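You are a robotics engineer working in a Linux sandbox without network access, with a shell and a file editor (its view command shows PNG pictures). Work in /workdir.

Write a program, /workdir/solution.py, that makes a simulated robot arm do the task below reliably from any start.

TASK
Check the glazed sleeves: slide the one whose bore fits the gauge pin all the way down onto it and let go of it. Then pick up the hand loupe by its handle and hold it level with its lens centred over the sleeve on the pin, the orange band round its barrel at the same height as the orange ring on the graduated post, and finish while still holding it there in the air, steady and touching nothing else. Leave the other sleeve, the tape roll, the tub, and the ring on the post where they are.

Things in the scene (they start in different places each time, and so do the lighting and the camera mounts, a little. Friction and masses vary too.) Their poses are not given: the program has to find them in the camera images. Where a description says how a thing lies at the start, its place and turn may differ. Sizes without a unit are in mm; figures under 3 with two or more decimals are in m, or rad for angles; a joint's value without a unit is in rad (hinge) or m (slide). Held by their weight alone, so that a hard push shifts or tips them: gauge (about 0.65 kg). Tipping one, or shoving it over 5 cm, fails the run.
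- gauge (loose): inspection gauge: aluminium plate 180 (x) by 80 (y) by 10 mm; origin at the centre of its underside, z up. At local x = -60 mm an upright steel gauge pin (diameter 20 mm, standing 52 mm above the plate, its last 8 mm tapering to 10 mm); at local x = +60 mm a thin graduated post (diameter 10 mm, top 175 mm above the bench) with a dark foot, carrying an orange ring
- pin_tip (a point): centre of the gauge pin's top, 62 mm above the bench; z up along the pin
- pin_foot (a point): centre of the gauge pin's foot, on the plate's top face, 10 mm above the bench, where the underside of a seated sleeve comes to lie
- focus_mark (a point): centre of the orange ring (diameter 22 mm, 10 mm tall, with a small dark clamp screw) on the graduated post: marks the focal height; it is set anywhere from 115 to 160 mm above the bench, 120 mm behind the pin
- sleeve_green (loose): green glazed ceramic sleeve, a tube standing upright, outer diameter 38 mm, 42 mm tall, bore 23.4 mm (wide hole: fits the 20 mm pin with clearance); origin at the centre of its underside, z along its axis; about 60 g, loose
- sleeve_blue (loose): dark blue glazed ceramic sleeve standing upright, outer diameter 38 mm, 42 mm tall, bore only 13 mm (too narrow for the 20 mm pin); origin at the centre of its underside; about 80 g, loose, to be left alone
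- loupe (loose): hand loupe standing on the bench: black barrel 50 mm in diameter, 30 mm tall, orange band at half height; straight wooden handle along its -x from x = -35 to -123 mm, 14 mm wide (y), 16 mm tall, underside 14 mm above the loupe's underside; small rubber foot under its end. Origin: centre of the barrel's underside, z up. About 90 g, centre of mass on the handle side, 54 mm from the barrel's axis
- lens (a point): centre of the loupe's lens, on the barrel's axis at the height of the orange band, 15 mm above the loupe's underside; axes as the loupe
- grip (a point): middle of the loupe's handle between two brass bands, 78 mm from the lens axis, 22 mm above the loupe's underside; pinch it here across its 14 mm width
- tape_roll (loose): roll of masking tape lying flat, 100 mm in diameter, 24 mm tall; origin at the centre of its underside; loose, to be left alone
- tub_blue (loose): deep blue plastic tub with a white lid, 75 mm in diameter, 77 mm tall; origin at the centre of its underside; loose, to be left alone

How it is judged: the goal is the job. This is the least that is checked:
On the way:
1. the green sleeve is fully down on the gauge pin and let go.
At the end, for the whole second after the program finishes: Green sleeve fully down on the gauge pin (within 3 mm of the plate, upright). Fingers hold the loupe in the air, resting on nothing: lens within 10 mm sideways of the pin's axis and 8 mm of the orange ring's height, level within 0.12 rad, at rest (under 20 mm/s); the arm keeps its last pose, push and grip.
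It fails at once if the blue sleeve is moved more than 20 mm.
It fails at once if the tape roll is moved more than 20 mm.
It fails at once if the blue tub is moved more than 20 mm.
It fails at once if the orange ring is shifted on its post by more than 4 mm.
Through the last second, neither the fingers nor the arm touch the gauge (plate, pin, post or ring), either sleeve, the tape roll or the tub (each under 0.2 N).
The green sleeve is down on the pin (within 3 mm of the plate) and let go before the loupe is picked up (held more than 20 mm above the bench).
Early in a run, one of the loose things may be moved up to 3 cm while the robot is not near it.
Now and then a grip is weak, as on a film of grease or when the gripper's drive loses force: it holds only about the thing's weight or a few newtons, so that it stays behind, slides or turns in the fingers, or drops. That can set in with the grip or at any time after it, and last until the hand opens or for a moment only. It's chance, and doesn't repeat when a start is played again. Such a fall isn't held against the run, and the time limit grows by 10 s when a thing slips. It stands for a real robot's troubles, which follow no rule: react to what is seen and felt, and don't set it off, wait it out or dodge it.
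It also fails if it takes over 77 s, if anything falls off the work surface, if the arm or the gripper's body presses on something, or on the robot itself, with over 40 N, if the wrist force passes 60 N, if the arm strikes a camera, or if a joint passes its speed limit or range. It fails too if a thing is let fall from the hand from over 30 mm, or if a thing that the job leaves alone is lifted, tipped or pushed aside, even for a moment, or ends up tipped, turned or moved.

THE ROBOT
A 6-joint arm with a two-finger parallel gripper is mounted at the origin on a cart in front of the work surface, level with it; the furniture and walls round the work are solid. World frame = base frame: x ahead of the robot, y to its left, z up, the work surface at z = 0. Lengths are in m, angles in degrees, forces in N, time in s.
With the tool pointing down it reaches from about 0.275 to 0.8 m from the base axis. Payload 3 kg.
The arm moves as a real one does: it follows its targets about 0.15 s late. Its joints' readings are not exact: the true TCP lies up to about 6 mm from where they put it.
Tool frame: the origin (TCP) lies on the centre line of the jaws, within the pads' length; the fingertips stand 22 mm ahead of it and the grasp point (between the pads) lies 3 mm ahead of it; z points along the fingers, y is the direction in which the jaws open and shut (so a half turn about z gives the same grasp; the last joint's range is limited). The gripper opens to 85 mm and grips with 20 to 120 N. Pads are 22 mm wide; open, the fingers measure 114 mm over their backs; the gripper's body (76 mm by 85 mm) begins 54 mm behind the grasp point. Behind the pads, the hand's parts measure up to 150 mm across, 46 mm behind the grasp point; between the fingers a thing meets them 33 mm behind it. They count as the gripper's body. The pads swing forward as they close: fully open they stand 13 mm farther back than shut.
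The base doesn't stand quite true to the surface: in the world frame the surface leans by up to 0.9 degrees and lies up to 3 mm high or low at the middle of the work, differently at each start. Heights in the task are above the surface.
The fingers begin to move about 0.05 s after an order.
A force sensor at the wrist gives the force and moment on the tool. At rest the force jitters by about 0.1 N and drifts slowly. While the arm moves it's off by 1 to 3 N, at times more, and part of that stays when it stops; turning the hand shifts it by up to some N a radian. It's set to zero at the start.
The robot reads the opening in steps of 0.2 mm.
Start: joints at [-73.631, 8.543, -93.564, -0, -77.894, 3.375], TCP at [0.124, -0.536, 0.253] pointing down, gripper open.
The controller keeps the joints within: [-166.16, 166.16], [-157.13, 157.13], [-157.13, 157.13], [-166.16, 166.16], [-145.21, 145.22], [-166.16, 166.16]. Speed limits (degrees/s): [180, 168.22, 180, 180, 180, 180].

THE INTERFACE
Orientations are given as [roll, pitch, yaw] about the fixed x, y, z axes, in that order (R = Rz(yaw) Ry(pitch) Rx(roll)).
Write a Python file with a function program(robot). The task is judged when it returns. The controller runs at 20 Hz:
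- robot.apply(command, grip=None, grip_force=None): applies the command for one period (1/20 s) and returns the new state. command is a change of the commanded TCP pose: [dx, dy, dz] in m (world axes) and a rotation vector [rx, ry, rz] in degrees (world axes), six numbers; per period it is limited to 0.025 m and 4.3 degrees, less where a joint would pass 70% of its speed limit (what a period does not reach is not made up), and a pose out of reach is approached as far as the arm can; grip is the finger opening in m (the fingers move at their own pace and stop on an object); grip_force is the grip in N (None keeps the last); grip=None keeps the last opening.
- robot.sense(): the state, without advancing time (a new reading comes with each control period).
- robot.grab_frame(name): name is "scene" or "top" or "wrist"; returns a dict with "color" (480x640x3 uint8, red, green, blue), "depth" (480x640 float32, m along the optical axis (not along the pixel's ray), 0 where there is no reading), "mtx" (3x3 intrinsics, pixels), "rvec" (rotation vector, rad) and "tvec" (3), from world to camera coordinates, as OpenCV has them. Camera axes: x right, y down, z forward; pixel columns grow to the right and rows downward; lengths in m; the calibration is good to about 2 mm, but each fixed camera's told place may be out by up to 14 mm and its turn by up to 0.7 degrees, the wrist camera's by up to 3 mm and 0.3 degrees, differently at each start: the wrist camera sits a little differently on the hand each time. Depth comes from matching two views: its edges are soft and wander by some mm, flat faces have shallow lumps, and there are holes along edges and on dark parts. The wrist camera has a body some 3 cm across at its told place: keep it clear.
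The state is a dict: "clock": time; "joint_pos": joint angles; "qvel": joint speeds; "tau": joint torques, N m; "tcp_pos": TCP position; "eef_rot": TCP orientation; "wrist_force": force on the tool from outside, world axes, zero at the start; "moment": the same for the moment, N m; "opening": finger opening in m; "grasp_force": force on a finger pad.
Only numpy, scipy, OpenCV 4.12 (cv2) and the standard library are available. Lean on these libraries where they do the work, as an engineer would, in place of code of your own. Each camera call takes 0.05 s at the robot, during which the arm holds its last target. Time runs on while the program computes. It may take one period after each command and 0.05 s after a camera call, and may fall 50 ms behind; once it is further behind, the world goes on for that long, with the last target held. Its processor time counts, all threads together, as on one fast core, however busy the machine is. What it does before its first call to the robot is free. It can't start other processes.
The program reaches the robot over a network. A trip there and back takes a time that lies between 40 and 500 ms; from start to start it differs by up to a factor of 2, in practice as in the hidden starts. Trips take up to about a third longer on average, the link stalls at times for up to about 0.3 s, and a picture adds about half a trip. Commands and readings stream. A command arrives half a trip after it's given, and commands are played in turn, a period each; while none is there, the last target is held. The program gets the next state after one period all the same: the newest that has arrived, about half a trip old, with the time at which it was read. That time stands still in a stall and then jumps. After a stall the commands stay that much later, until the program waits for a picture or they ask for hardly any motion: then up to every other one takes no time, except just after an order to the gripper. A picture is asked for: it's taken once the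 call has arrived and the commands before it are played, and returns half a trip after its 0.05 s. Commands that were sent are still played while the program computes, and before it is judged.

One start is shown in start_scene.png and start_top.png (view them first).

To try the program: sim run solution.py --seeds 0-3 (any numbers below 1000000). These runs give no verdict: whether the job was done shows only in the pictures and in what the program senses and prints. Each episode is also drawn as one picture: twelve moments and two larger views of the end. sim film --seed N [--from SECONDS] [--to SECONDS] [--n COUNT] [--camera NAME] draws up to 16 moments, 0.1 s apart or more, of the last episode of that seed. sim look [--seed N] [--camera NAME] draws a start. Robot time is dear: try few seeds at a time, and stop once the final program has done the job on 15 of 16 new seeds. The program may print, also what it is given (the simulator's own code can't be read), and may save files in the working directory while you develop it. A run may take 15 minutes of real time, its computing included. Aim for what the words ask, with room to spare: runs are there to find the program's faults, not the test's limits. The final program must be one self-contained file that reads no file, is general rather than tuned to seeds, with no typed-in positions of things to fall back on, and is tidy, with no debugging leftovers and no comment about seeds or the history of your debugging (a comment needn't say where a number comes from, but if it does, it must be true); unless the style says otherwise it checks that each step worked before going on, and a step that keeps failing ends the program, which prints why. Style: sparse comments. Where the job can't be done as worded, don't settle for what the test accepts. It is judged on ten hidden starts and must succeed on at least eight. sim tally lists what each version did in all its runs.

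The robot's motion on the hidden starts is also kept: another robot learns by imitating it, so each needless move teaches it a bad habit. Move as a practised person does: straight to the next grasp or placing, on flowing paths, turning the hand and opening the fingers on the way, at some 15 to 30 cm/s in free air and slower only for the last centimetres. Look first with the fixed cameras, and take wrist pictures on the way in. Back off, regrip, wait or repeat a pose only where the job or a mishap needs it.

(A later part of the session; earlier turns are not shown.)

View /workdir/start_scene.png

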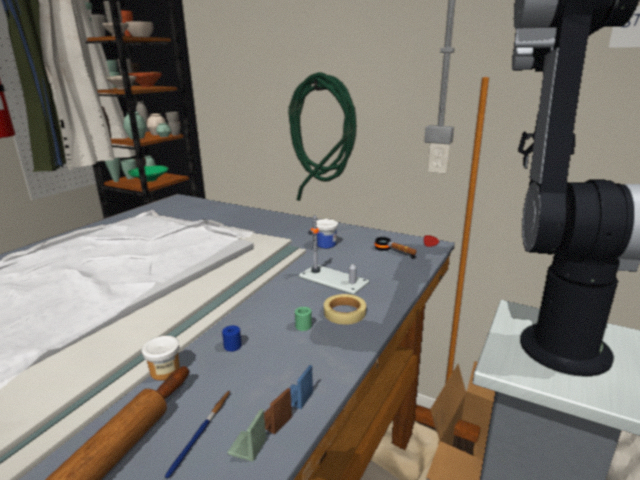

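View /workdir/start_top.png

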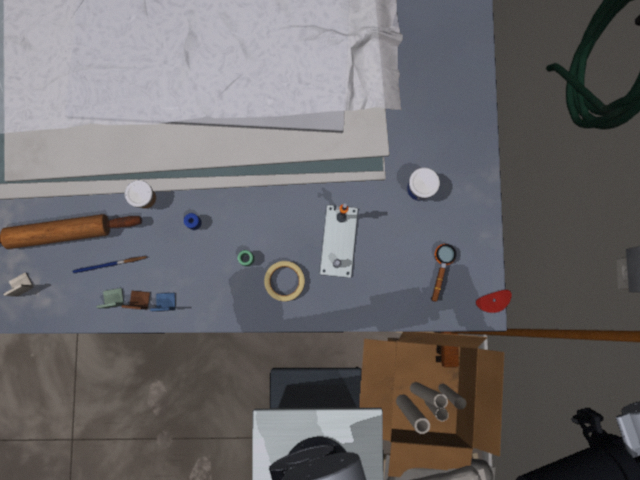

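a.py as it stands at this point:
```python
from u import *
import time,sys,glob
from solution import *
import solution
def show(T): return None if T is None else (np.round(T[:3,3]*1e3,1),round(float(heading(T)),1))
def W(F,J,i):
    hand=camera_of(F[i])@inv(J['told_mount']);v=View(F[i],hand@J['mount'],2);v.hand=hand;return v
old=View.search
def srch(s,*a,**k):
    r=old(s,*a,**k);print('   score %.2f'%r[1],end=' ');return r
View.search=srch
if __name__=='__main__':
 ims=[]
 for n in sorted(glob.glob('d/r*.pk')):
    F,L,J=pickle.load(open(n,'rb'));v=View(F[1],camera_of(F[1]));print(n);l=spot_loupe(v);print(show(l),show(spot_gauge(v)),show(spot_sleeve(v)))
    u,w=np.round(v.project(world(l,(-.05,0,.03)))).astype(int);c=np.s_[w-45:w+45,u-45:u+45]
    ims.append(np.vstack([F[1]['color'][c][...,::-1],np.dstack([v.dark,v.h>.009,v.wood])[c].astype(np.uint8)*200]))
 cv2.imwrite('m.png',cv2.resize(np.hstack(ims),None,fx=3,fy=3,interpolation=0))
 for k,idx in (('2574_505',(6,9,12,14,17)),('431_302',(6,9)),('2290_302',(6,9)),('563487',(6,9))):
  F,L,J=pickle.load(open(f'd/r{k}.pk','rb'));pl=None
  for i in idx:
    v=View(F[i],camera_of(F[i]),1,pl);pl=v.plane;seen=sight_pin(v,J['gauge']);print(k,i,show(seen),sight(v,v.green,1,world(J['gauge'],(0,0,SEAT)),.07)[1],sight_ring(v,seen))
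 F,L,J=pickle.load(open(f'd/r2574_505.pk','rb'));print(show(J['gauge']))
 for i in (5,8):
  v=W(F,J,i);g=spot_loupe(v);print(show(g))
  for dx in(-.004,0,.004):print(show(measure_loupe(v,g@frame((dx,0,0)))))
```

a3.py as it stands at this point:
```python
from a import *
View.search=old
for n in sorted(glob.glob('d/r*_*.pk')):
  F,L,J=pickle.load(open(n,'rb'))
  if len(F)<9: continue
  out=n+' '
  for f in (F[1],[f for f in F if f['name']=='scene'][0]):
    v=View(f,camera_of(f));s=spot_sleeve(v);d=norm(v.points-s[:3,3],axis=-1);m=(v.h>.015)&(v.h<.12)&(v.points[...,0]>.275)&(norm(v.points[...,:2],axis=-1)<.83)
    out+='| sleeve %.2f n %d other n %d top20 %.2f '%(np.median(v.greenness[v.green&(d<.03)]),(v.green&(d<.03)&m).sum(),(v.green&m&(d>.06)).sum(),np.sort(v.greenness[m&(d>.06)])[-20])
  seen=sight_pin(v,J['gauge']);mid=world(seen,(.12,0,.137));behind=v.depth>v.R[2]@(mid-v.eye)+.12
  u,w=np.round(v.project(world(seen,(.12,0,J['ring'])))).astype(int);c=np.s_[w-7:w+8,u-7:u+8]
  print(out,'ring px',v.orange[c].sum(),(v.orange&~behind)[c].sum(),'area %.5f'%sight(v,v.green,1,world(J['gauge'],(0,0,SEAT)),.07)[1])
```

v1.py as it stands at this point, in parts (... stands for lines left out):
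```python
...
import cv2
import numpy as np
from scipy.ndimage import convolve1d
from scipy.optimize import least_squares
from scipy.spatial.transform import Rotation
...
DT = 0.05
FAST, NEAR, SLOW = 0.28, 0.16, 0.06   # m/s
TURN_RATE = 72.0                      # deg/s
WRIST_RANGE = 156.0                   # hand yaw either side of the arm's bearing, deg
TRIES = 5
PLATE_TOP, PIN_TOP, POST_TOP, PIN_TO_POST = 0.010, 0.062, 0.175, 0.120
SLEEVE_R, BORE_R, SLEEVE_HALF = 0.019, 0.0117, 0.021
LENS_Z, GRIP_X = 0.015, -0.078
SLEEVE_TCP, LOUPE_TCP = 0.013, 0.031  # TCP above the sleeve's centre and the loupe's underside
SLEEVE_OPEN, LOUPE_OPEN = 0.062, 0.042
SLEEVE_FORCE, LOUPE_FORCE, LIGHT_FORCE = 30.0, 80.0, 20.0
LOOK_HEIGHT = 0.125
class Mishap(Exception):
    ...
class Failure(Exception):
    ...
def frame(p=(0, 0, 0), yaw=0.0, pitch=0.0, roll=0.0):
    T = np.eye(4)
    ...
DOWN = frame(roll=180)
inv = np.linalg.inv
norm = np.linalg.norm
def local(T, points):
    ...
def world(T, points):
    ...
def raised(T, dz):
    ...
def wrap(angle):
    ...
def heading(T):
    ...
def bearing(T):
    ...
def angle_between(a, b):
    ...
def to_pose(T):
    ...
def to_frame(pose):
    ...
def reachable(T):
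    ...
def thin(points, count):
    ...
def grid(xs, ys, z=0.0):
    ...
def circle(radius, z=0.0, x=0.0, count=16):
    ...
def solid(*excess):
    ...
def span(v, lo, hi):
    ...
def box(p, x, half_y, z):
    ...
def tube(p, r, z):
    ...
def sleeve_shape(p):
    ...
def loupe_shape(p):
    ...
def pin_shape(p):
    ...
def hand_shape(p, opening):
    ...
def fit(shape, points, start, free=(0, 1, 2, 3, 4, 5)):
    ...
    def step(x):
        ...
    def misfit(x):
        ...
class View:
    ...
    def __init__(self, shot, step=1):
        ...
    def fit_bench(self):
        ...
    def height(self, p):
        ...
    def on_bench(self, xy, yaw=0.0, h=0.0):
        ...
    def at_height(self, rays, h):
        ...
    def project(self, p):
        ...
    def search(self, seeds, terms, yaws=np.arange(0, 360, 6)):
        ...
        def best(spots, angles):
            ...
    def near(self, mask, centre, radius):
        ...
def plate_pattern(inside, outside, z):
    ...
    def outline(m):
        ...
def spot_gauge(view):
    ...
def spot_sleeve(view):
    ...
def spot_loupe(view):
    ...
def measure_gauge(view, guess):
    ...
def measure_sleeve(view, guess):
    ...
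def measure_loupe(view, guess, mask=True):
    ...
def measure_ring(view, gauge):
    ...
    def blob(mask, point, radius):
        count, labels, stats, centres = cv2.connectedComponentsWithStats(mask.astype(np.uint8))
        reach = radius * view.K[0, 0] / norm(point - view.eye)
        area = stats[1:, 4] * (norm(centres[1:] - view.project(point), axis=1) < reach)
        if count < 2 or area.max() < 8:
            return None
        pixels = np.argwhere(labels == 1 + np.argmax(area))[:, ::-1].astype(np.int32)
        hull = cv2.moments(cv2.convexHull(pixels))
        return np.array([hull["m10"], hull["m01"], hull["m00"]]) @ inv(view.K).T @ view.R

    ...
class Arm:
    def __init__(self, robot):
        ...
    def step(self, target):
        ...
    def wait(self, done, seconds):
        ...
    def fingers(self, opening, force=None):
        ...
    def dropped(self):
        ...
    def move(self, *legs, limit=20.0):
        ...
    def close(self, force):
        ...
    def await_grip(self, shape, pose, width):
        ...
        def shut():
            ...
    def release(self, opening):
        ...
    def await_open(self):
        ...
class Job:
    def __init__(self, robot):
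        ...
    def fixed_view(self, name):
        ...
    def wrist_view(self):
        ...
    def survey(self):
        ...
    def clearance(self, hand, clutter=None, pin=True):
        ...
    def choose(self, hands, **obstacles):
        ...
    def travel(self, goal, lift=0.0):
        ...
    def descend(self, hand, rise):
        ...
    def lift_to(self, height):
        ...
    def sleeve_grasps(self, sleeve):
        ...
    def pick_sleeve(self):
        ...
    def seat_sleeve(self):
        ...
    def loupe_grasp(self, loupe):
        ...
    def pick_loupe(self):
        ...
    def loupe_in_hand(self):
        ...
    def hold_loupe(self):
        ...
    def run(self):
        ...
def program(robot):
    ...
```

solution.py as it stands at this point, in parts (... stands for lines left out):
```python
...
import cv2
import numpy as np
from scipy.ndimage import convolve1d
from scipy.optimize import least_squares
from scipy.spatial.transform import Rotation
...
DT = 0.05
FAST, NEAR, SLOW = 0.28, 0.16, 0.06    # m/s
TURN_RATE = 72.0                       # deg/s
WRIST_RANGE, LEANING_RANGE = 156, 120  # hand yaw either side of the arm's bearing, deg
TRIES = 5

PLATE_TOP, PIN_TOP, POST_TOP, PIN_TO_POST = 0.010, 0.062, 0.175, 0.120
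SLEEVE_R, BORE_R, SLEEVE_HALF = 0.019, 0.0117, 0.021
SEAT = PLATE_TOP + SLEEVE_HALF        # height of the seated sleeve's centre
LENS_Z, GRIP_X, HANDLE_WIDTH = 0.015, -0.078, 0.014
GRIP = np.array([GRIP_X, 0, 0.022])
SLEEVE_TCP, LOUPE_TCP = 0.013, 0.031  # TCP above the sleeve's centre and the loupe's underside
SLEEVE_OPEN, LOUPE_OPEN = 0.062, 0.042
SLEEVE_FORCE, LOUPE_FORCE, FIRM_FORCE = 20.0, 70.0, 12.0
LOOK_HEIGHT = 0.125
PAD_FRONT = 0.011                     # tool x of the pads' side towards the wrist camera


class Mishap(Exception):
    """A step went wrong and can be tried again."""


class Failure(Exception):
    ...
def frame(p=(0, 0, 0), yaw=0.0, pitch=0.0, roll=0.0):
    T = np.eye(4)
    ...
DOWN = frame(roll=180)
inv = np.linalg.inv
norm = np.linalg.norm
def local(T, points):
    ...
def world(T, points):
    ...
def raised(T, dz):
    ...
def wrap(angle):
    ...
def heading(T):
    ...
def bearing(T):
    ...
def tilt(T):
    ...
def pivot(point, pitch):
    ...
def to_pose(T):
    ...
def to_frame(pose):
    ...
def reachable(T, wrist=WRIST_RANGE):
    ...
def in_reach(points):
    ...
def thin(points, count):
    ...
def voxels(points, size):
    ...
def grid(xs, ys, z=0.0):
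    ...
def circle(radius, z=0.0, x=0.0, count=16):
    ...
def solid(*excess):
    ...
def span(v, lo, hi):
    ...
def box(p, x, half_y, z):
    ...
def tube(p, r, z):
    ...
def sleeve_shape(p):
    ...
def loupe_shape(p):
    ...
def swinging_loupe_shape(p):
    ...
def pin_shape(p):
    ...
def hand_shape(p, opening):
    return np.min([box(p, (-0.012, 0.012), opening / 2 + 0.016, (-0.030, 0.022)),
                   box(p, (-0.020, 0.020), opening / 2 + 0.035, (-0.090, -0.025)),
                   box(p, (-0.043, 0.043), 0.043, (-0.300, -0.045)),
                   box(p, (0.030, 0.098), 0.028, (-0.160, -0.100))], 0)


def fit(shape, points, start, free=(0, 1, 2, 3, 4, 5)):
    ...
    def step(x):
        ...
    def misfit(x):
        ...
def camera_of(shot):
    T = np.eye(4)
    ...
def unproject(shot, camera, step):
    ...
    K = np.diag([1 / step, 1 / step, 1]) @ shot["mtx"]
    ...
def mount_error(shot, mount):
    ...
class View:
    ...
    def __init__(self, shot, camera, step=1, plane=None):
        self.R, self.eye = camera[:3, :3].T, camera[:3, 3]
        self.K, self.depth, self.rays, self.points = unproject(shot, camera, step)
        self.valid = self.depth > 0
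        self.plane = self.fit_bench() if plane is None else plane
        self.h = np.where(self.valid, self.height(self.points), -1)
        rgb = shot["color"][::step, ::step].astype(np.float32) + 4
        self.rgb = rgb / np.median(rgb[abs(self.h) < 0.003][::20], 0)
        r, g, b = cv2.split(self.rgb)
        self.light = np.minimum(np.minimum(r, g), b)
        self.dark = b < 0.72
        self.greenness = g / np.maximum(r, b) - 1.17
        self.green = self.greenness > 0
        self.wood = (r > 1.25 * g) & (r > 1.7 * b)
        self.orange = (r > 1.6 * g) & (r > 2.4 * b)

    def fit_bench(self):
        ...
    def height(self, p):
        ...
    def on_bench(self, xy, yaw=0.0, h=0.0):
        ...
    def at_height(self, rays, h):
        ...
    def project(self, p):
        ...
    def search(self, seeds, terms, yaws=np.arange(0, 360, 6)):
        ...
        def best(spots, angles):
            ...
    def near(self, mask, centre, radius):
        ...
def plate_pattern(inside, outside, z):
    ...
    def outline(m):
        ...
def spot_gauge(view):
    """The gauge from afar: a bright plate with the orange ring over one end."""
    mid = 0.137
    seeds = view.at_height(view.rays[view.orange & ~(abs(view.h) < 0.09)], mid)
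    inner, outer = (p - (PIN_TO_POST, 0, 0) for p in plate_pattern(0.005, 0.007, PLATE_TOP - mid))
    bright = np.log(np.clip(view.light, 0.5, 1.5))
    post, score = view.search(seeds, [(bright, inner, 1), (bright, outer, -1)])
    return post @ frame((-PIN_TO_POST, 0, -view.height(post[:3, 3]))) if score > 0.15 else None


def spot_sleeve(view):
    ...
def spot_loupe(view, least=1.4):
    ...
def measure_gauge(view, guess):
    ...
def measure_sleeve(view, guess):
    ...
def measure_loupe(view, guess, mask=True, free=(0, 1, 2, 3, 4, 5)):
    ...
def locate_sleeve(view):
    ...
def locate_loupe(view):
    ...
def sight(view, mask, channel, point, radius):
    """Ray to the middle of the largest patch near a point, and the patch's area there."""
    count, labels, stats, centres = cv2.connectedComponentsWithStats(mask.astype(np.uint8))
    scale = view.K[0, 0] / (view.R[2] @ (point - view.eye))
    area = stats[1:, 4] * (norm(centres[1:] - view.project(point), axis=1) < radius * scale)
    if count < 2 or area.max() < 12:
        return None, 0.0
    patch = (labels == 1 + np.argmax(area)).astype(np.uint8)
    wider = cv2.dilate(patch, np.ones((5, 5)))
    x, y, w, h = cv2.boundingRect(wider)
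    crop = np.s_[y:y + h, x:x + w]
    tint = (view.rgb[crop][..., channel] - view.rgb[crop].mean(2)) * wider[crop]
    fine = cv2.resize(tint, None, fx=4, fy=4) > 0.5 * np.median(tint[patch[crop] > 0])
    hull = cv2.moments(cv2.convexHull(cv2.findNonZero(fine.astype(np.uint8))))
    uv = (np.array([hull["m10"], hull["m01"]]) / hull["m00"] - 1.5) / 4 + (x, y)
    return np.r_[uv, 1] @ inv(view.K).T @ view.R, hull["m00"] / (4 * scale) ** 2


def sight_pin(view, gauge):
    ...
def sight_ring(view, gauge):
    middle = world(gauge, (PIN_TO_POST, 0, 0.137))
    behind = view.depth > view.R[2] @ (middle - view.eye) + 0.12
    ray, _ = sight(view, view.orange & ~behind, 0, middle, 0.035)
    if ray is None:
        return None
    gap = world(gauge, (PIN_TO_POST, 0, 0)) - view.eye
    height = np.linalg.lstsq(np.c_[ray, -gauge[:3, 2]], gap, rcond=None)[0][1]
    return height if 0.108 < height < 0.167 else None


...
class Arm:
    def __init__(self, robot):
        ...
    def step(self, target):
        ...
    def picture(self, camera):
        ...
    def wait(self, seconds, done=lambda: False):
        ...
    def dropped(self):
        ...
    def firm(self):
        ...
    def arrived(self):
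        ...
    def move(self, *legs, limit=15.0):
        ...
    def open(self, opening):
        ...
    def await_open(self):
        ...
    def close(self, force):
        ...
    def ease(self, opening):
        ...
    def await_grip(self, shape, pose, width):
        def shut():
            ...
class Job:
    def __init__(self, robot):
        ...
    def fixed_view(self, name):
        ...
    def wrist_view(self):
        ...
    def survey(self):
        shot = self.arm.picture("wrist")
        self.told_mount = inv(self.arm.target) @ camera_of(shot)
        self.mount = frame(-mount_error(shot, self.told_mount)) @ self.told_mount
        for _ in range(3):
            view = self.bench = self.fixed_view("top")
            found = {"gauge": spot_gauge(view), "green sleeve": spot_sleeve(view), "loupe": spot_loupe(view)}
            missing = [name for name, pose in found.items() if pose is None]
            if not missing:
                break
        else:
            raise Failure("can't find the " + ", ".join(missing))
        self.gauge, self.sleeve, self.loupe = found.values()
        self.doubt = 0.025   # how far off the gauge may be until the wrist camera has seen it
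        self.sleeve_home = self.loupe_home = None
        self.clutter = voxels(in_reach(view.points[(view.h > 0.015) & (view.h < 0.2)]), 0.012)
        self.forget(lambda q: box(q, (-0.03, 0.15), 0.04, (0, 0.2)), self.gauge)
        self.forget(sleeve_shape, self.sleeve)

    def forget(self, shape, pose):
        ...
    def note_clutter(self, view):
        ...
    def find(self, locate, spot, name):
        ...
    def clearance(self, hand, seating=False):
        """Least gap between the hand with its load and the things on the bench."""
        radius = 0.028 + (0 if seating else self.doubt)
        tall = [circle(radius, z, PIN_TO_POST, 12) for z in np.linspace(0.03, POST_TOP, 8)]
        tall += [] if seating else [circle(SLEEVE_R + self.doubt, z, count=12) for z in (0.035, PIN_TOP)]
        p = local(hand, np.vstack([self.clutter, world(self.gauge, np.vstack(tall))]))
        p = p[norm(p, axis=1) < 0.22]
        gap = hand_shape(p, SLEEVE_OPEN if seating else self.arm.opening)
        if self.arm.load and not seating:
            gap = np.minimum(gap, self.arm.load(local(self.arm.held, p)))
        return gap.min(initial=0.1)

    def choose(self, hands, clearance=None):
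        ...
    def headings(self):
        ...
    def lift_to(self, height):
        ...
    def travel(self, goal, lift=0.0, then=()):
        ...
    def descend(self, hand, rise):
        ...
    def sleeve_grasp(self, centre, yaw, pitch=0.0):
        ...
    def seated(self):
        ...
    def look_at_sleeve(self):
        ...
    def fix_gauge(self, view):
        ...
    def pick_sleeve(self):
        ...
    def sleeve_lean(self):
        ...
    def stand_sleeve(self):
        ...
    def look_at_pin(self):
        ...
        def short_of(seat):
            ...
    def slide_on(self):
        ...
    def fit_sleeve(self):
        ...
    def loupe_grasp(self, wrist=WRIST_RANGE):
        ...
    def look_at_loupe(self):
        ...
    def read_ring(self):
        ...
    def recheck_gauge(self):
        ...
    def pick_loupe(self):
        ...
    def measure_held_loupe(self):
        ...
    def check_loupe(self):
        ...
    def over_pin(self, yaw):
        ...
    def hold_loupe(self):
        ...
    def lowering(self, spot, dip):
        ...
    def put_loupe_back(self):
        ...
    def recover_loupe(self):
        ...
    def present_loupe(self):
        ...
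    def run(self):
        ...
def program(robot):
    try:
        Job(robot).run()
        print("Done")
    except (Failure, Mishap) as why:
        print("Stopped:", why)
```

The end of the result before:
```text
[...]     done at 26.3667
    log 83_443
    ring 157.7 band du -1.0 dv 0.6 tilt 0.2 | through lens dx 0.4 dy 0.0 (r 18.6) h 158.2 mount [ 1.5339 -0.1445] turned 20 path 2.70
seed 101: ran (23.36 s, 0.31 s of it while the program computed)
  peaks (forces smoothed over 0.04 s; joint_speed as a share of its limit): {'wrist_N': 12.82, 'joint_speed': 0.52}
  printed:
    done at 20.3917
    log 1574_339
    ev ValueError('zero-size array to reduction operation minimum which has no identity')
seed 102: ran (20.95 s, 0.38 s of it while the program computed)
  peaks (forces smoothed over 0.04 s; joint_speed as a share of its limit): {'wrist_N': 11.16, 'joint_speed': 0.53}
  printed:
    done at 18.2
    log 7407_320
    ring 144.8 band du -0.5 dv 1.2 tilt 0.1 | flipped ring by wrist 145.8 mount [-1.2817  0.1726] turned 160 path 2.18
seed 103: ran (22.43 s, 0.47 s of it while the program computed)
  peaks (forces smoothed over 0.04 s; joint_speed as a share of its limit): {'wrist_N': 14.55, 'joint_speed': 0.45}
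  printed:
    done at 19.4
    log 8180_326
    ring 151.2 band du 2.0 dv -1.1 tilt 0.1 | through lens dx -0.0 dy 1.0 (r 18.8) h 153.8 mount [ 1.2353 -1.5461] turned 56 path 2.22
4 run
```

```bash
cd /workdir; python3 - <<'E'
from a import *
View.search=old
T=[]
F,L,J=pickle.load(open('d/r83_443.pk','rb'));print([(i,f['name'],round(f['s']['clock'],1)) for i,f in enumerate(F)])
for i in (7,len(F)-4):
    v=W(F,J,i);p=local(v.hand,v.points);h=inv(v.hand)@measure_loupe(v,v.hand@J['gripped'],(p[...,0]>.022)|(abs(p[...,1])<.0045),(0,1,2,4));print(show(h),tilt(DOWN@h),world(h,GRIP),world(J['gripped'],GRIP))
T.append(np.hstack([F[i]['color'] for i in (5,7,-1)]))
F,L,J=pickle.load(open('d/r1574_339.pk','rb'));print(J['ring'])
T.append(np.hstack([F[3]['color'],cv2.resize(F[-2]['color'][170:320,250:450],(640,480),interpolation=cv2.INTER_CUBIC),F[-1]['color']]))
cv2.imwrite('m.png',np.vstack(T)[...,::-1])
for k in ('7407_320','1574_339'):
  F,L,J=pickle.load(open(f'd/r{k}.pk','rb'));print([(round(f['s']['clock'],1),round(f['s']['eef_rot'][2])) for f in F],heading(J['loupe']),heading(J['gauge']))
E
```

View /workdir/m.png

```text
[(0, 'wrist', 0.3), (1, 'top', 0.7), (2, 'wrist', 4.9), (3, 'wrist', 8.5), (4, 'wrist', 11.1), (5, 'wrist', 13.9), (6, 'scene', 15.9), (7, 'wrist', 17.1), (8, 'wrist', 20.5), (9, 'wrist', 23.5), (10, 'wrist', 26.4), (11, 'scene', 27.6), (12, 'wrist', 28.0)]
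(array([76.7,  0.1, 38.9]), 0.0) 3.6948706374302094 [0.0003 0.0001 0.0119] [ 0.    -0.     0.009]
(array([78.1, -0.1, 32.6]), 0.0) 0.00697349248735544 [ 0.0001 -0.0001  0.0106] [ 0.    -0.     0.009]
0.15797604205738394
[(0.2, -77), (0.5, -77), (4.5, -77), (8.3, -87), (11.0, -87), (13.4, -7), (15.1, -7), (16.1, -7), (18.2, -57), (19.2, -57), (19.4, -57)] 173.0336387202386 -6.6002929100573215
[(0.3, -77), (0.7, -77), (5.0, -77), (8.7, -37), (11.5, -37), (14.3, -136), (16.1, -136), (17.2, -136), (20.4, -136), (21.5, -136), (21.9, -136)] -136.05348763586994 4.200364502397111
```

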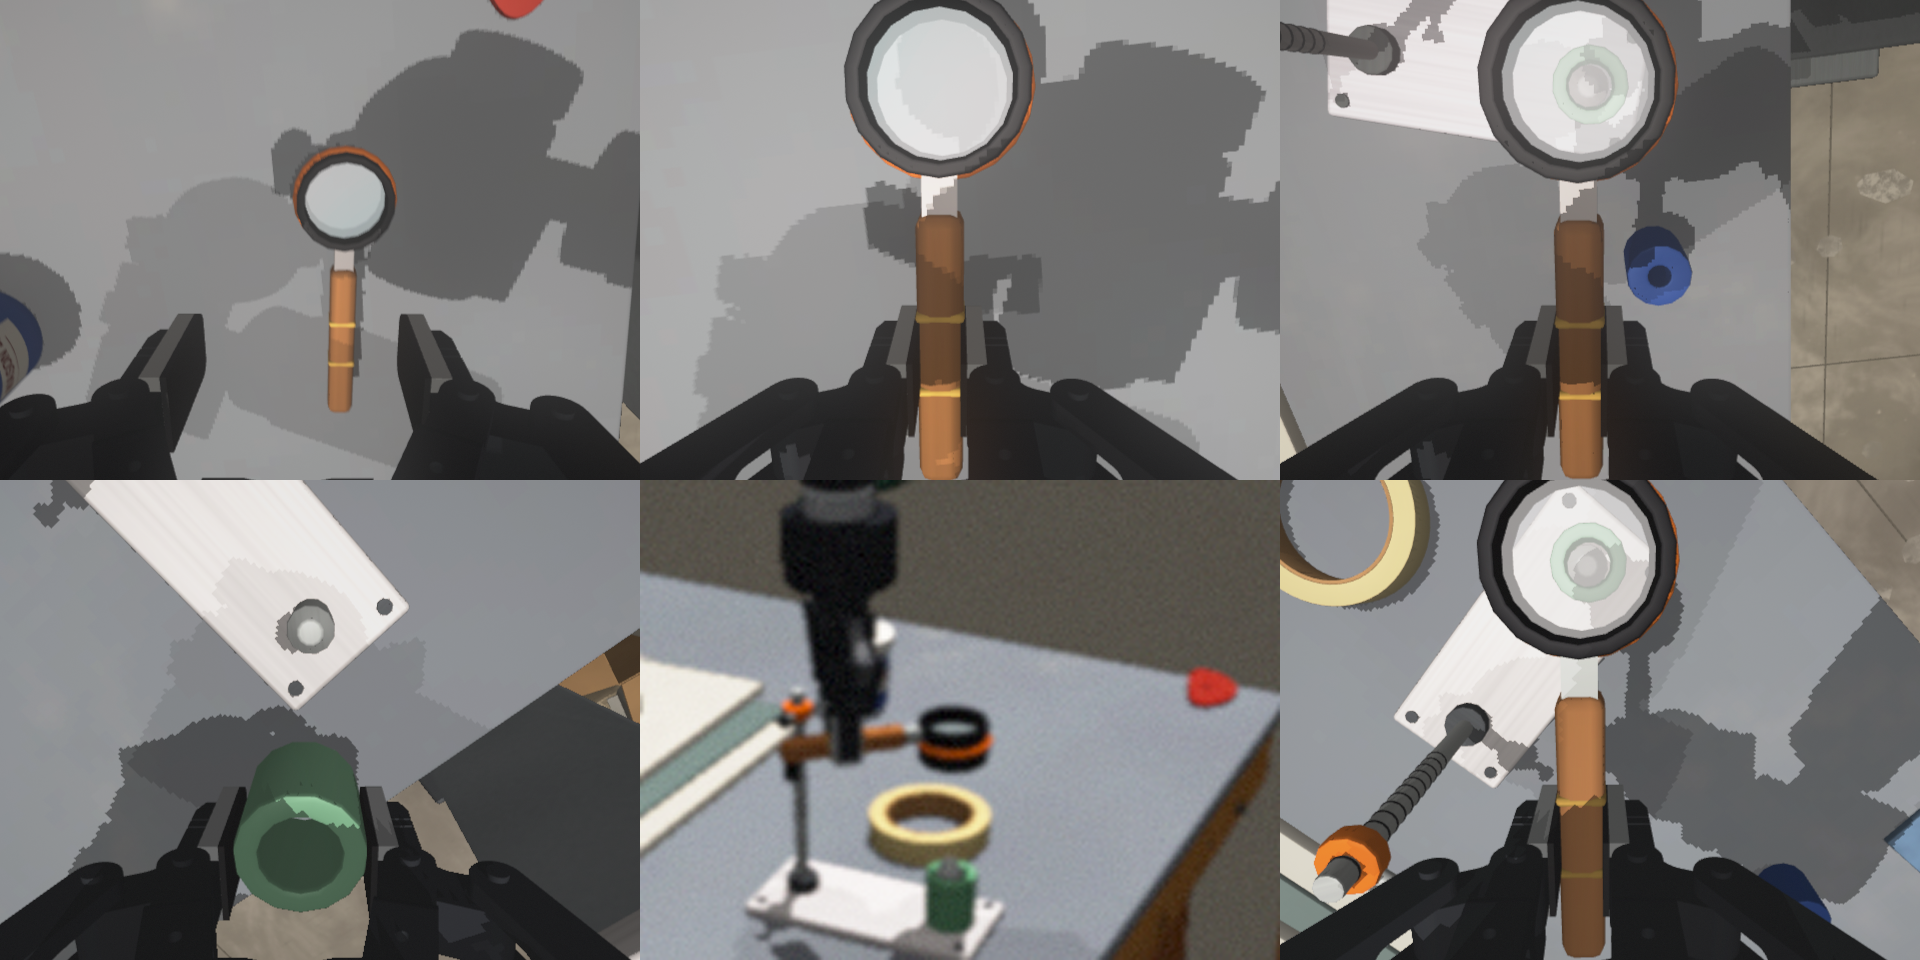

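```bash
cd /workdir; python3 - <<'E'
exec(open('ed.py').read())
rep('''opening / 2 + 0.035, (-0.090, -0.025)),
''','''opening / 2 + 0.035, (-0.060, -0.025)),
                   box(p, (-0.020, 0.020), 0.070, (-0.110, -0.052)),
''')
rep("LOUPE_OPEN = 0.062, 0.042","LOUPE_OPEN = 0.062, 0.036")
rep('''        radius = 0.028 + (0 if seating else self.doubt)
        tall = [circle(radius, z, PIN_TO_POST, 12) for z in np.linspace(0.03, POST_TOP, 8)]
''','''        doubt = 0 if seating else self.doubt
        screw = (0.110, 0.137, 0.165) if self.ring is None else (self.ring - 0.006, self.ring + 0.006)
        tall = [circle(0.008 + doubt, z, PIN_TO_POST, 8) for z in np.linspace(0.025, POST_TOP, 11)]
        tall += [circle(0.025 + doubt, z, PIN_TO_POST) for z in screw]
''')
rep("circle(SLEEVE_R + self.doubt, z","circle(SLEEVE_R + doubt, z")
rep('''SEAT = PLATE_TOP + SLEEVE_HALF        #''','''SEAT = PLATE_TOP + SLEEVE_HALF         #''')
rep('''0.013, 0.031  #''','''0.013, 0.031   #''')
rep('''PAD_FRONT = 0.011                     #''','''PAD_FRONT = 0.011                      #''')
rep('''        Job(robot).run()
        print("Done")
''','''        job = Job(robot)
        job.run()
        print(f"Done: sleeve seated, lens held {1000 * job.ring:.0f} mm above the bench")
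''')
save()
E
awk 'length>120{print FNR}' solution.py; md5sum solution.py; sim run solution.py --seeds 200-207
```

```text
8b24abc2f671229a84796f3f7ce1f1da  solution.py
seed 200: ran (20.03 s, 0.28 s of it while the program computed)
  peaks (forces smoothed over 0.04 s; joint_speed as a share of its limit): {'wrist_N': 14.88, 'joint_speed': 0.5}
  printed:
    Done: sleeve seated, lens held 133 mm above the bench
seed 201: ran (20.8 s, 0.25 s of it while the program computed)
  peaks (forces smoothed over 0.04 s; joint_speed as a share of its limit): {'wrist_N': 14.02, 'joint_speed': 0.5}
  printed:
    Done: sleeve seated, lens held 145 mm above the bench
seed 202: ran (19.75 s, 0.31 s of it while the program computed)
  peaks (forces smoothed over 0.04 s; joint_speed as a share of its limit): {'wrist_N': 14.29, 'joint_speed': 0.25}
  printed:
    Done: sleeve seated, lens held 128 mm above the bench
seed 203: ran (20.44 s, 0.37 s of it while the program computed)
  peaks (forces smoothed over 0.04 s; joint_speed as a share of its limit): {'wrist_N': 11.3, 'joint_speed': 0.56}
  printed:
    Done: sleeve seated, lens held 146 mm above the bench
seed 204: ran (21.07 s, 0.25 s of it while the program computed)
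  peaks (forces smoothed over 0.04 s; joint_speed as a share of its limit): {'wrist_N': 11.89, 'joint_speed': 0.27}
  printed:
    Done: sleeve seated, lens held 114 mm above the bench
seed 205: ran (20.17 s, 0.31 s of it while the program computed)
  peaks (forces smoothed over 0.04 s; joint_speed as a share of its limit): {'wrist_N': 11.91, 'joint_speed': 0.29}
  printed:
    Done: sleeve seated, lens held 132 mm above the bench
seed 206: ran (20.0 s, 0.2 s of it while the program computed)
  peaks (forces smoothed over 0.04 s; joint_speed as a share of its limit): {'wrist_N': 11.35, 'joint_speed': 0.28}
  printed:
    Stopped: can't see the sleeve on the pin and the ring from the side
seed 207: ran (19.79 s, 0.23 s of it while the program computed)
  peaks (forces smoothed over 0.04 s; joint_speed as a share of its limit): {'wrist_N': 11.51, 'joint_speed': 0.25}
  printed:
    Done: sleeve seated, lens held 152 mm above the bench
seed 200 drawn, picture: /workdir/pics/film_36_200.png
seed 201 drawn, picture: /workdir/pics/film_36_201.png
seed 202 drawn, picture: /workdir/pics/film_36_202.png
seed 203 drawn, picture: /workdir/pics/film_36_203.png
seed 204 drawn, picture: /workdir/pics/film_36_204.png
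seed 205 drawn, picture: /workdir/pics/film_36_205.png
seed 206 drawn, picture: /workdir/pics/film_36_206.png
seed 207 drawn, picture: /workdir/pics/film_36_207.png
8 run
```

```bash
cd /workdir; sim run dev.py --seeds 206 | tee o.txt; k=$(grep ' log ' o.txt | awk '{print $2}'); python3 - $k <<'E'
from a import *
View.search=old
F,L,J=pickle.load(open(f'd/r{sys.argv[1]}.pk','rb'))
f=[f for f in F if f['name']=='scene'][0];v=View(f,camera_of(f));print(v.plane,show(J['gauge']));seen=sight_pin(v,J['gauge']);print(show(seen),sight(v,v.green,1,world(J['gauge'],(0,0,SEAT)),.07))
g=J['gauge'] if seen is None else seen
mid=world(g,(.12,0,.137));behind=v.depth>v.R[2]@(mid-v.eye)+.12
print(sight(v,v.orange&~behind,0,mid,.035),sight(v,v.orange,0,mid,.035),sight_ring(v,g))
u,w=np.round(v.project(world(g,(.06,0,.09)))).astype(int);c=np.s_[w-50:w+50,u-60:u+60]
cv2.imwrite('m.png',cv2.resize(np.hstack([f['color'][c][...,::-1],np.dstack([behind,v.green,v.orange])[c].astype(np.uint8)*200]),None,fx=6,fy=6,interpolation=0))
E
```

View /workdir/m.png

```text
seed 206: ran (21.12 s, 0.33 s of it while the program computed)
  peaks (forces smoothed over 0.04 s; joint_speed as a share of its limit): {'wrist_N': 11.46, 'joint_speed': 0.28}
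  printed:
    done at 18.0917
    log 438_298
    ring 154.5 band du -0.3 dv -0.2 tilt 0.3 | flipped mount [-1.5215 -0.2996] turned 47 path 1.96
seed 206 drawn, picture: /workdir/pics/film_37_206.png
1 run
[ 0.0146 -0.0005 -0.0172] (array([490.9, -43.5,  -6.2]), -6.0)
(array([481.3, -48.1, -10.1]), -6.0) (array([ 0.3813, -0.8063, -0.4589]), np.float64(0.001916769936302013))
(None, 0.0) (None, 0.0) None
```

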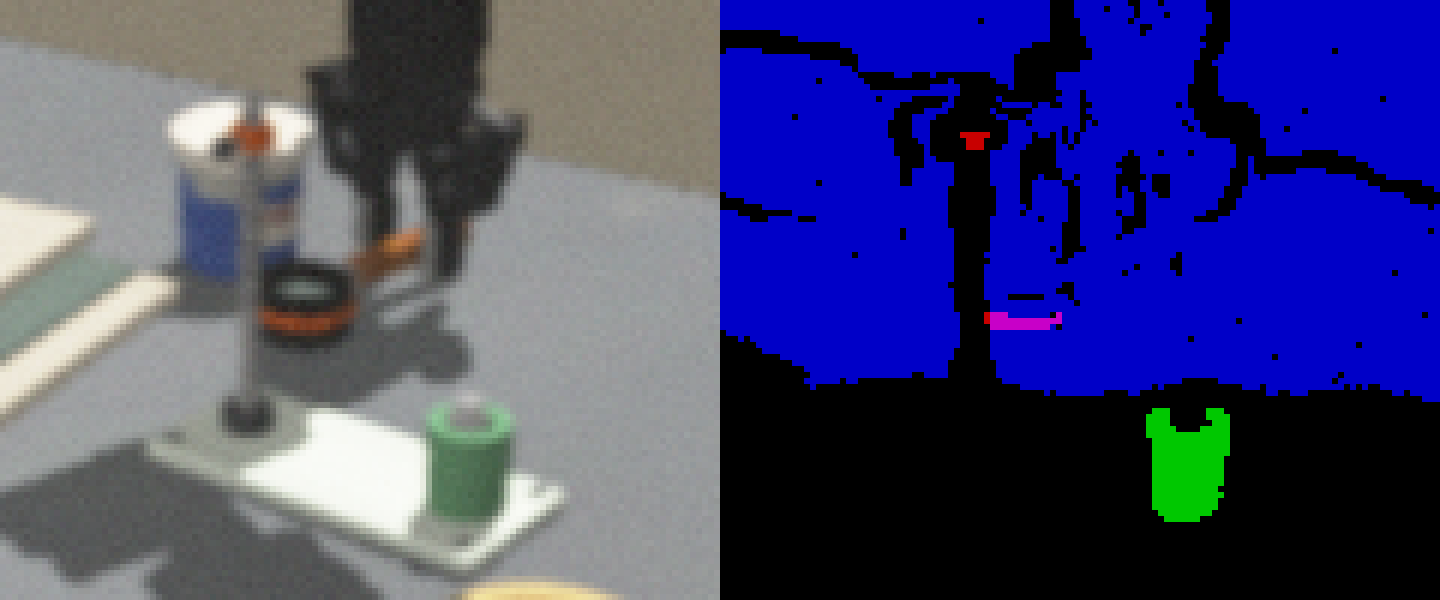

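```bash
cd /workdir; python3 - <<'E'
exec(open('ed.py').read())
rep('''    ray, _ = sight(view, view.orange & ~behind, 0, middle, 0.035)
    if ray is None:
        return None
''','''    for mask in (view.orange, view.wood):   # in shade the ring looks no brighter than the wood
        ray, _ = sight(view, mask & ~behind, 0, middle, 0.035)
        if ray is not None:
            break
    else:
        return None
''')
rep("area.max() < 12","area.max() < 8")
rep("view.rays[view.orange & ~(abs(view.h) < 0.09)]","view.rays[view.wood & (abs(view.h) > 0.075)]")
rep('"loupe": spot_loupe(view)}','"loupe": spot_loupe(view, 1.1)}')
save()
E
cat > a3.py <<'E'
from a import *
for n in sorted(glob.glob('d/r*_*.pk')):
  F,L,J=pickle.load(open(n,'rb'))
  if len(F)<9: continue
  v=View(F[1],camera_of(F[1]));g=spot_gauge(v);l=spot_loupe(v)
  f=[f for f in F[:-2] if f['name']=='scene' and f['s']['opening']<.035][0];v=View(f,camera_of(f))
  seen=sight_pin(v,J['gauge']);mid=world(seen,(.12,0,.137));behind=v.depth>v.R[2]@(mid-v.eye)+.12
  r=sight_ring(v,seen);a=sight(v,v.wood&~behind,0,mid,.035)[1];v.orange=v.wood
  print(n,np.round((g-J['gauge'])[:2,3]*1e3),round(heading(g)-heading(J['gauge']),1),'ring %.1f loose %.1f area %.0f'%(r*1e3,sight_ring(v,seen)*1e3,a*1e6))
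E
python3 a3.py
for s in $(seq 300 319); do sim look --seed $s --camera top; done | awk '{print $2}' > looks.txt; python3 - <<'E'
import cv2,numpy as np
T=[]
for n in open('looks.txt').read().split():
    im=cv2.imread(n)[140:335,140:520];f=im.astype(np.float32)+4;b,g,r=cv2.split(f/np.median(f[50:180,:330].reshape(-1,3),0))
    o=im.copy();o[g>1.17*np.maximum(r,b)]=(0,255,0);o[(r>1.25*g)&(r>1.7*b)]=(255,0,255);T.append(o)
cv2.imwrite('m.png',np.vstack([np.hstack(T[i:i+4]) for i in range(0,20,4)]))
E
```

View /workdir/m.png

```text
   score 0.31    score 2.16 d/r1127_297.pk [13. -4.] 1.2 ring 132.3 loose 132.3 area 275
   score 0.40    score 2.17 d/r1574_339.pk [ 6. -5.] 0.6 ring 158.0 loose 157.9 area 269
   score 0.39    score 2.16 d/r2290_302.pk [-6.  4.] 0.0 ring 141.2 loose 141.3 area 270
   score 0.39    score 2.16 d/r2290_401.pk [-6.  4.] 0.0 ring 141.1 loose 140.9 area 261
   score 0.39    score 2.16 d/r2290_499.pk [-6.  4.] 0.0 ring 141.1 loose 141.0 area 262
   score 0.41    score 2.02 d/r2574_505.pk [  9. -18.] 0.0 ring 119.5 loose 119.5 area 275
   score 0.41    score 2.15 d/r2610_310.pk [ 4. -2.] 0.6 ring 143.9 loose 143.9 area 287
   score 0.38    score 2.16 d/r3203_335.pk [19.  3.] 0.6 ring 125.2 loose 125.2 area 263
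   score 0.38    score 2.16 d/r3203_616.pk [19.  3.] 0.6 ring 125.7 loose 125.8 area 267
   score 0.28    score 2.08 d/r3355_668.pk [-5. 17.] -0.6 ring 128.2 loose 128.2 area 254
   score 0.41    score 2.11 d/r3487_576.pk [17.  5.] -0.6 ring 141.2 loose 141.1 area 345
   score 0.35    score 2.10 d/r431_302.pk [ 1. -7.] 1.8 ring 157.6 loose 157.7 area 292
   score 0.35    score 2.10 d/r431_505.pk [ 1. -7.] 1.8 ring 158.0 loose 158.0 area 291
   score 0.44    score 2.12 d/r438_298.pk [-1. -8.] 1.2 ring 155.0 loose 154.6 area 273
   score 0.40    score 2.16 d/r7407_320.pk [20.  7.] 0.6 ring 144.8 loose 144.8 area 274
   score 0.35    score 2.13 d/r8172_318.pk [ 8. -7.] -0.6 ring 154.4 loose 154.4 area 225
   score 0.35    score 2.13 d/r8172_726.pk [ 7. -6.] -0.6 ring 154.1 loose 154.1 area 226
   score 0.39    score 2.13 d/r8180_326.pk [ 8. 25.] 0.6 ring 151.2 loose 151.2 area 261
   score 0.36    score 2.08 d/r83_443.pk [ -1. -21.] 2.4 ring 157.7 loose 157.6 area 272
```

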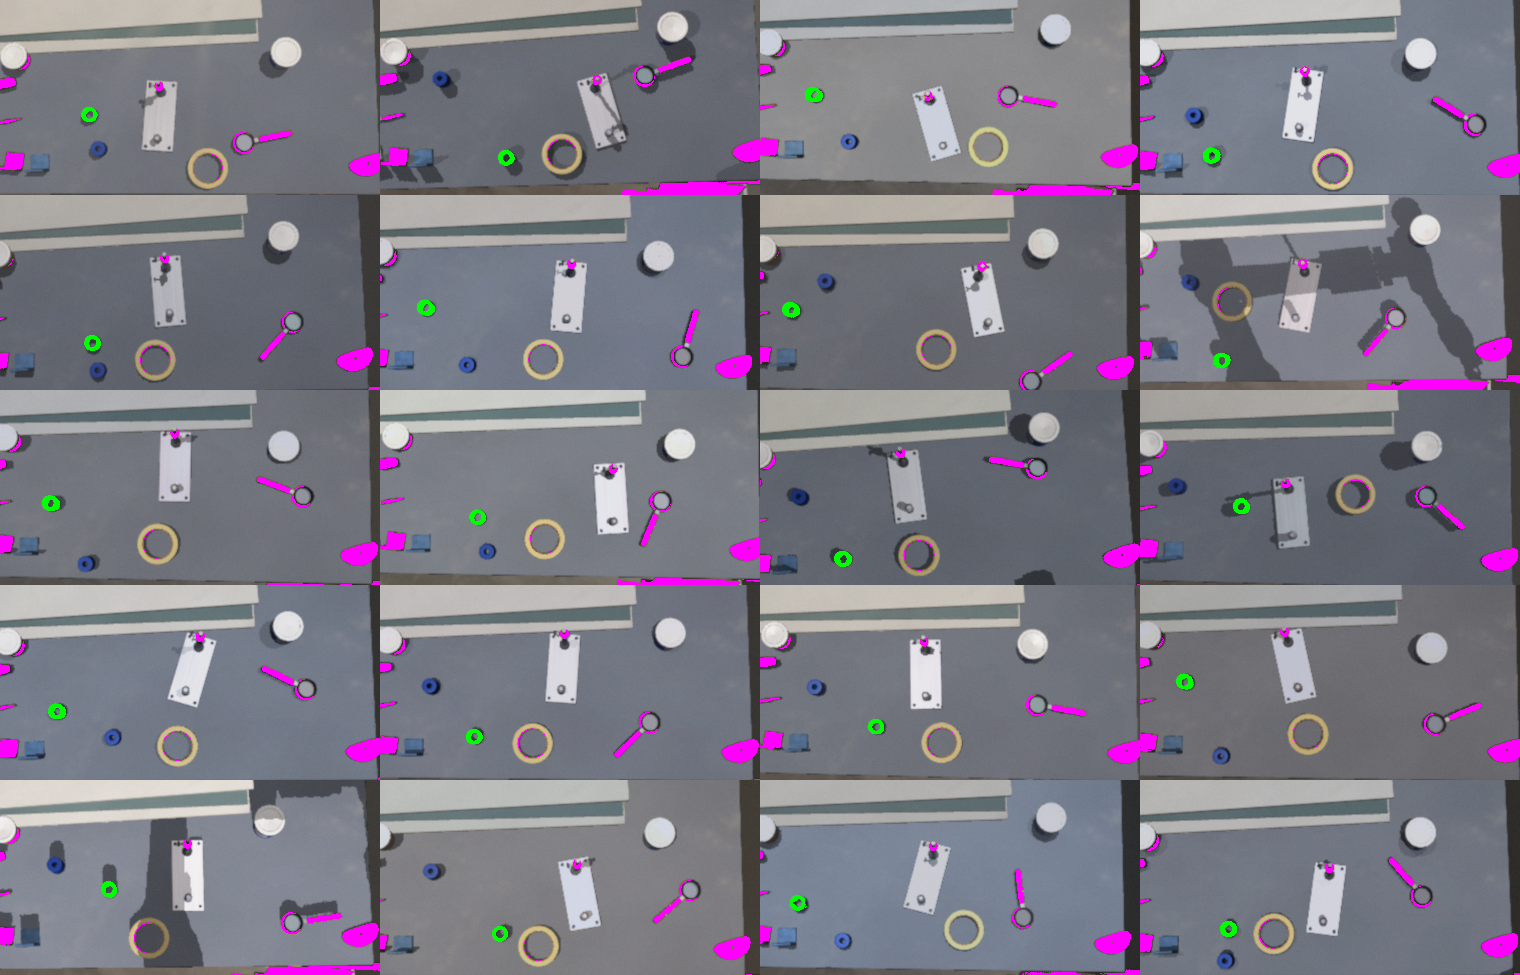

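```bash
cd /workdir; python3 - <<'E'
exec(open('ed.py').read())
between("    for mask in (view.orange","    gap = world(gauge, (PIN",'''    ray, _ = sight(view, view.wood & ~behind, 0, middle, 0.035)
    if ray is None:
        return None
''')
rep("        self.orange = (r > 1.6 * g) & (r > 2.4 * b)\n","")
rep("self.wood = (r > 1.25 * g) & (r > 1.7 * b)","self.wood = (r > 1.25 * g) & (r > 1.7 * b)   # takes in the orange ring too")
save()
E
sed -i 's/v\.orange/v.wood/g; s/w\.orange/w.wood/g' ev.py dev.py; grep -n orange solution.py; md5sum solution.py; sim run solution.py --seeds 301-308
```

```text
230:        self.wood = (r > 1.25 * g) & (r > 1.7 * b)   # takes in the orange ring too
304:    """The gauge from afar: a bright plate with the orange ring over one end."""
7f54865980237f6c88bf9ecddea173b1  solution.py
seed 301: ran (23.94 s, 0.32 s of it while the program computed)
  peaks (forces smoothed over 0.04 s; joint_speed as a share of its limit): {'wrist_N': 11.75, 'joint_speed': 0.28}
  printed:
    Loupe: it gave way in the fingers
    Done: sleeve seated, lens held 155 mm above the bench
seed 302: ran (20.87 s, 0.31 s of it while the program computed)
  peaks (forces smoothed over 0.04 s; joint_speed as a share of its limit): {'wrist_N': 12.36, 'joint_speed': 0.25}
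  printed:
    Done: sleeve seated, lens held 123 mm above the bench
seed 303: ran (19.82 s, 0.33 s of it while the program computed)
  peaks (forces smoothed over 0.04 s; joint_speed as a share of its limit): {'wrist_N': 11.12, 'joint_speed': 0.25}
  printed:
    Done: sleeve seated, lens held 150 mm above the bench
seed 304: ran (20.7 s, 0.23 s of it while the program computed)
  peaks (forces smoothed over 0.04 s; joint_speed as a share of its limit): {'wrist_N': 14.48, 'joint_speed': 0.24}
  printed:
    Done: sleeve seated, lens held 124 mm above the bench
seed 305: ran (20.8 s, 0.29 s of it while the program computed)
  peaks (forces smoothed over 0.04 s; joint_speed as a share of its limit): {'wrist_N': 13.02, 'joint_speed': 0.37}
  printed:
    Done: sleeve seated, lens held 131 mm above the bench
seed 306: ran (21.05 s, 0.26 s of it while the program computed)
  peaks (forces smoothed over 0.04 s; joint_speed as a share of its limit): {'wrist_N': 14.86, 'joint_speed': 0.36}
  printed:
    Done: sleeve seated, lens held 160 mm above the bench
seed 307: ran (26.05 s, 0.4 s of it while the program computed)
  peaks (forces smoothed over 0.04 s; joint_speed as a share of its limit): {'wrist_N': 15.97, 'joint_speed': 0.38}
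  printed:
    Sleeve: it slipped out of the fingers
    Done: sleeve seated, lens held 156 mm above the bench
seed 308: ran (20.62 s, 0.39 s of it while the program computed)
  peaks (forces smoothed over 0.04 s; joint_speed as a share of its limit): {'wrist_N': 11.87, 'joint_speed': 0.26}
  printed:
    Done: sleeve seated, lens held 125 mm above the bench
seed 301 drawn, picture: /workdir/pics/film_45_301.png
seed 302 drawn, picture: /workdir/pics/film_45_302.png
seed 303 drawn, picture: /workdir/pics/film_45_303.png
seed 304 drawn, picture: /workdir/pics/film_45_304.png
seed 305 drawn, picture: /workdir/pics/film_45_305.png
seed 306 drawn, picture: /workdir/pics/film_45_306.png
seed 307 drawn, picture: /workdir/pics/film_45_307.png
seed 308 drawn, picture: /workdir/pics/film_45_308.png
8 run
```

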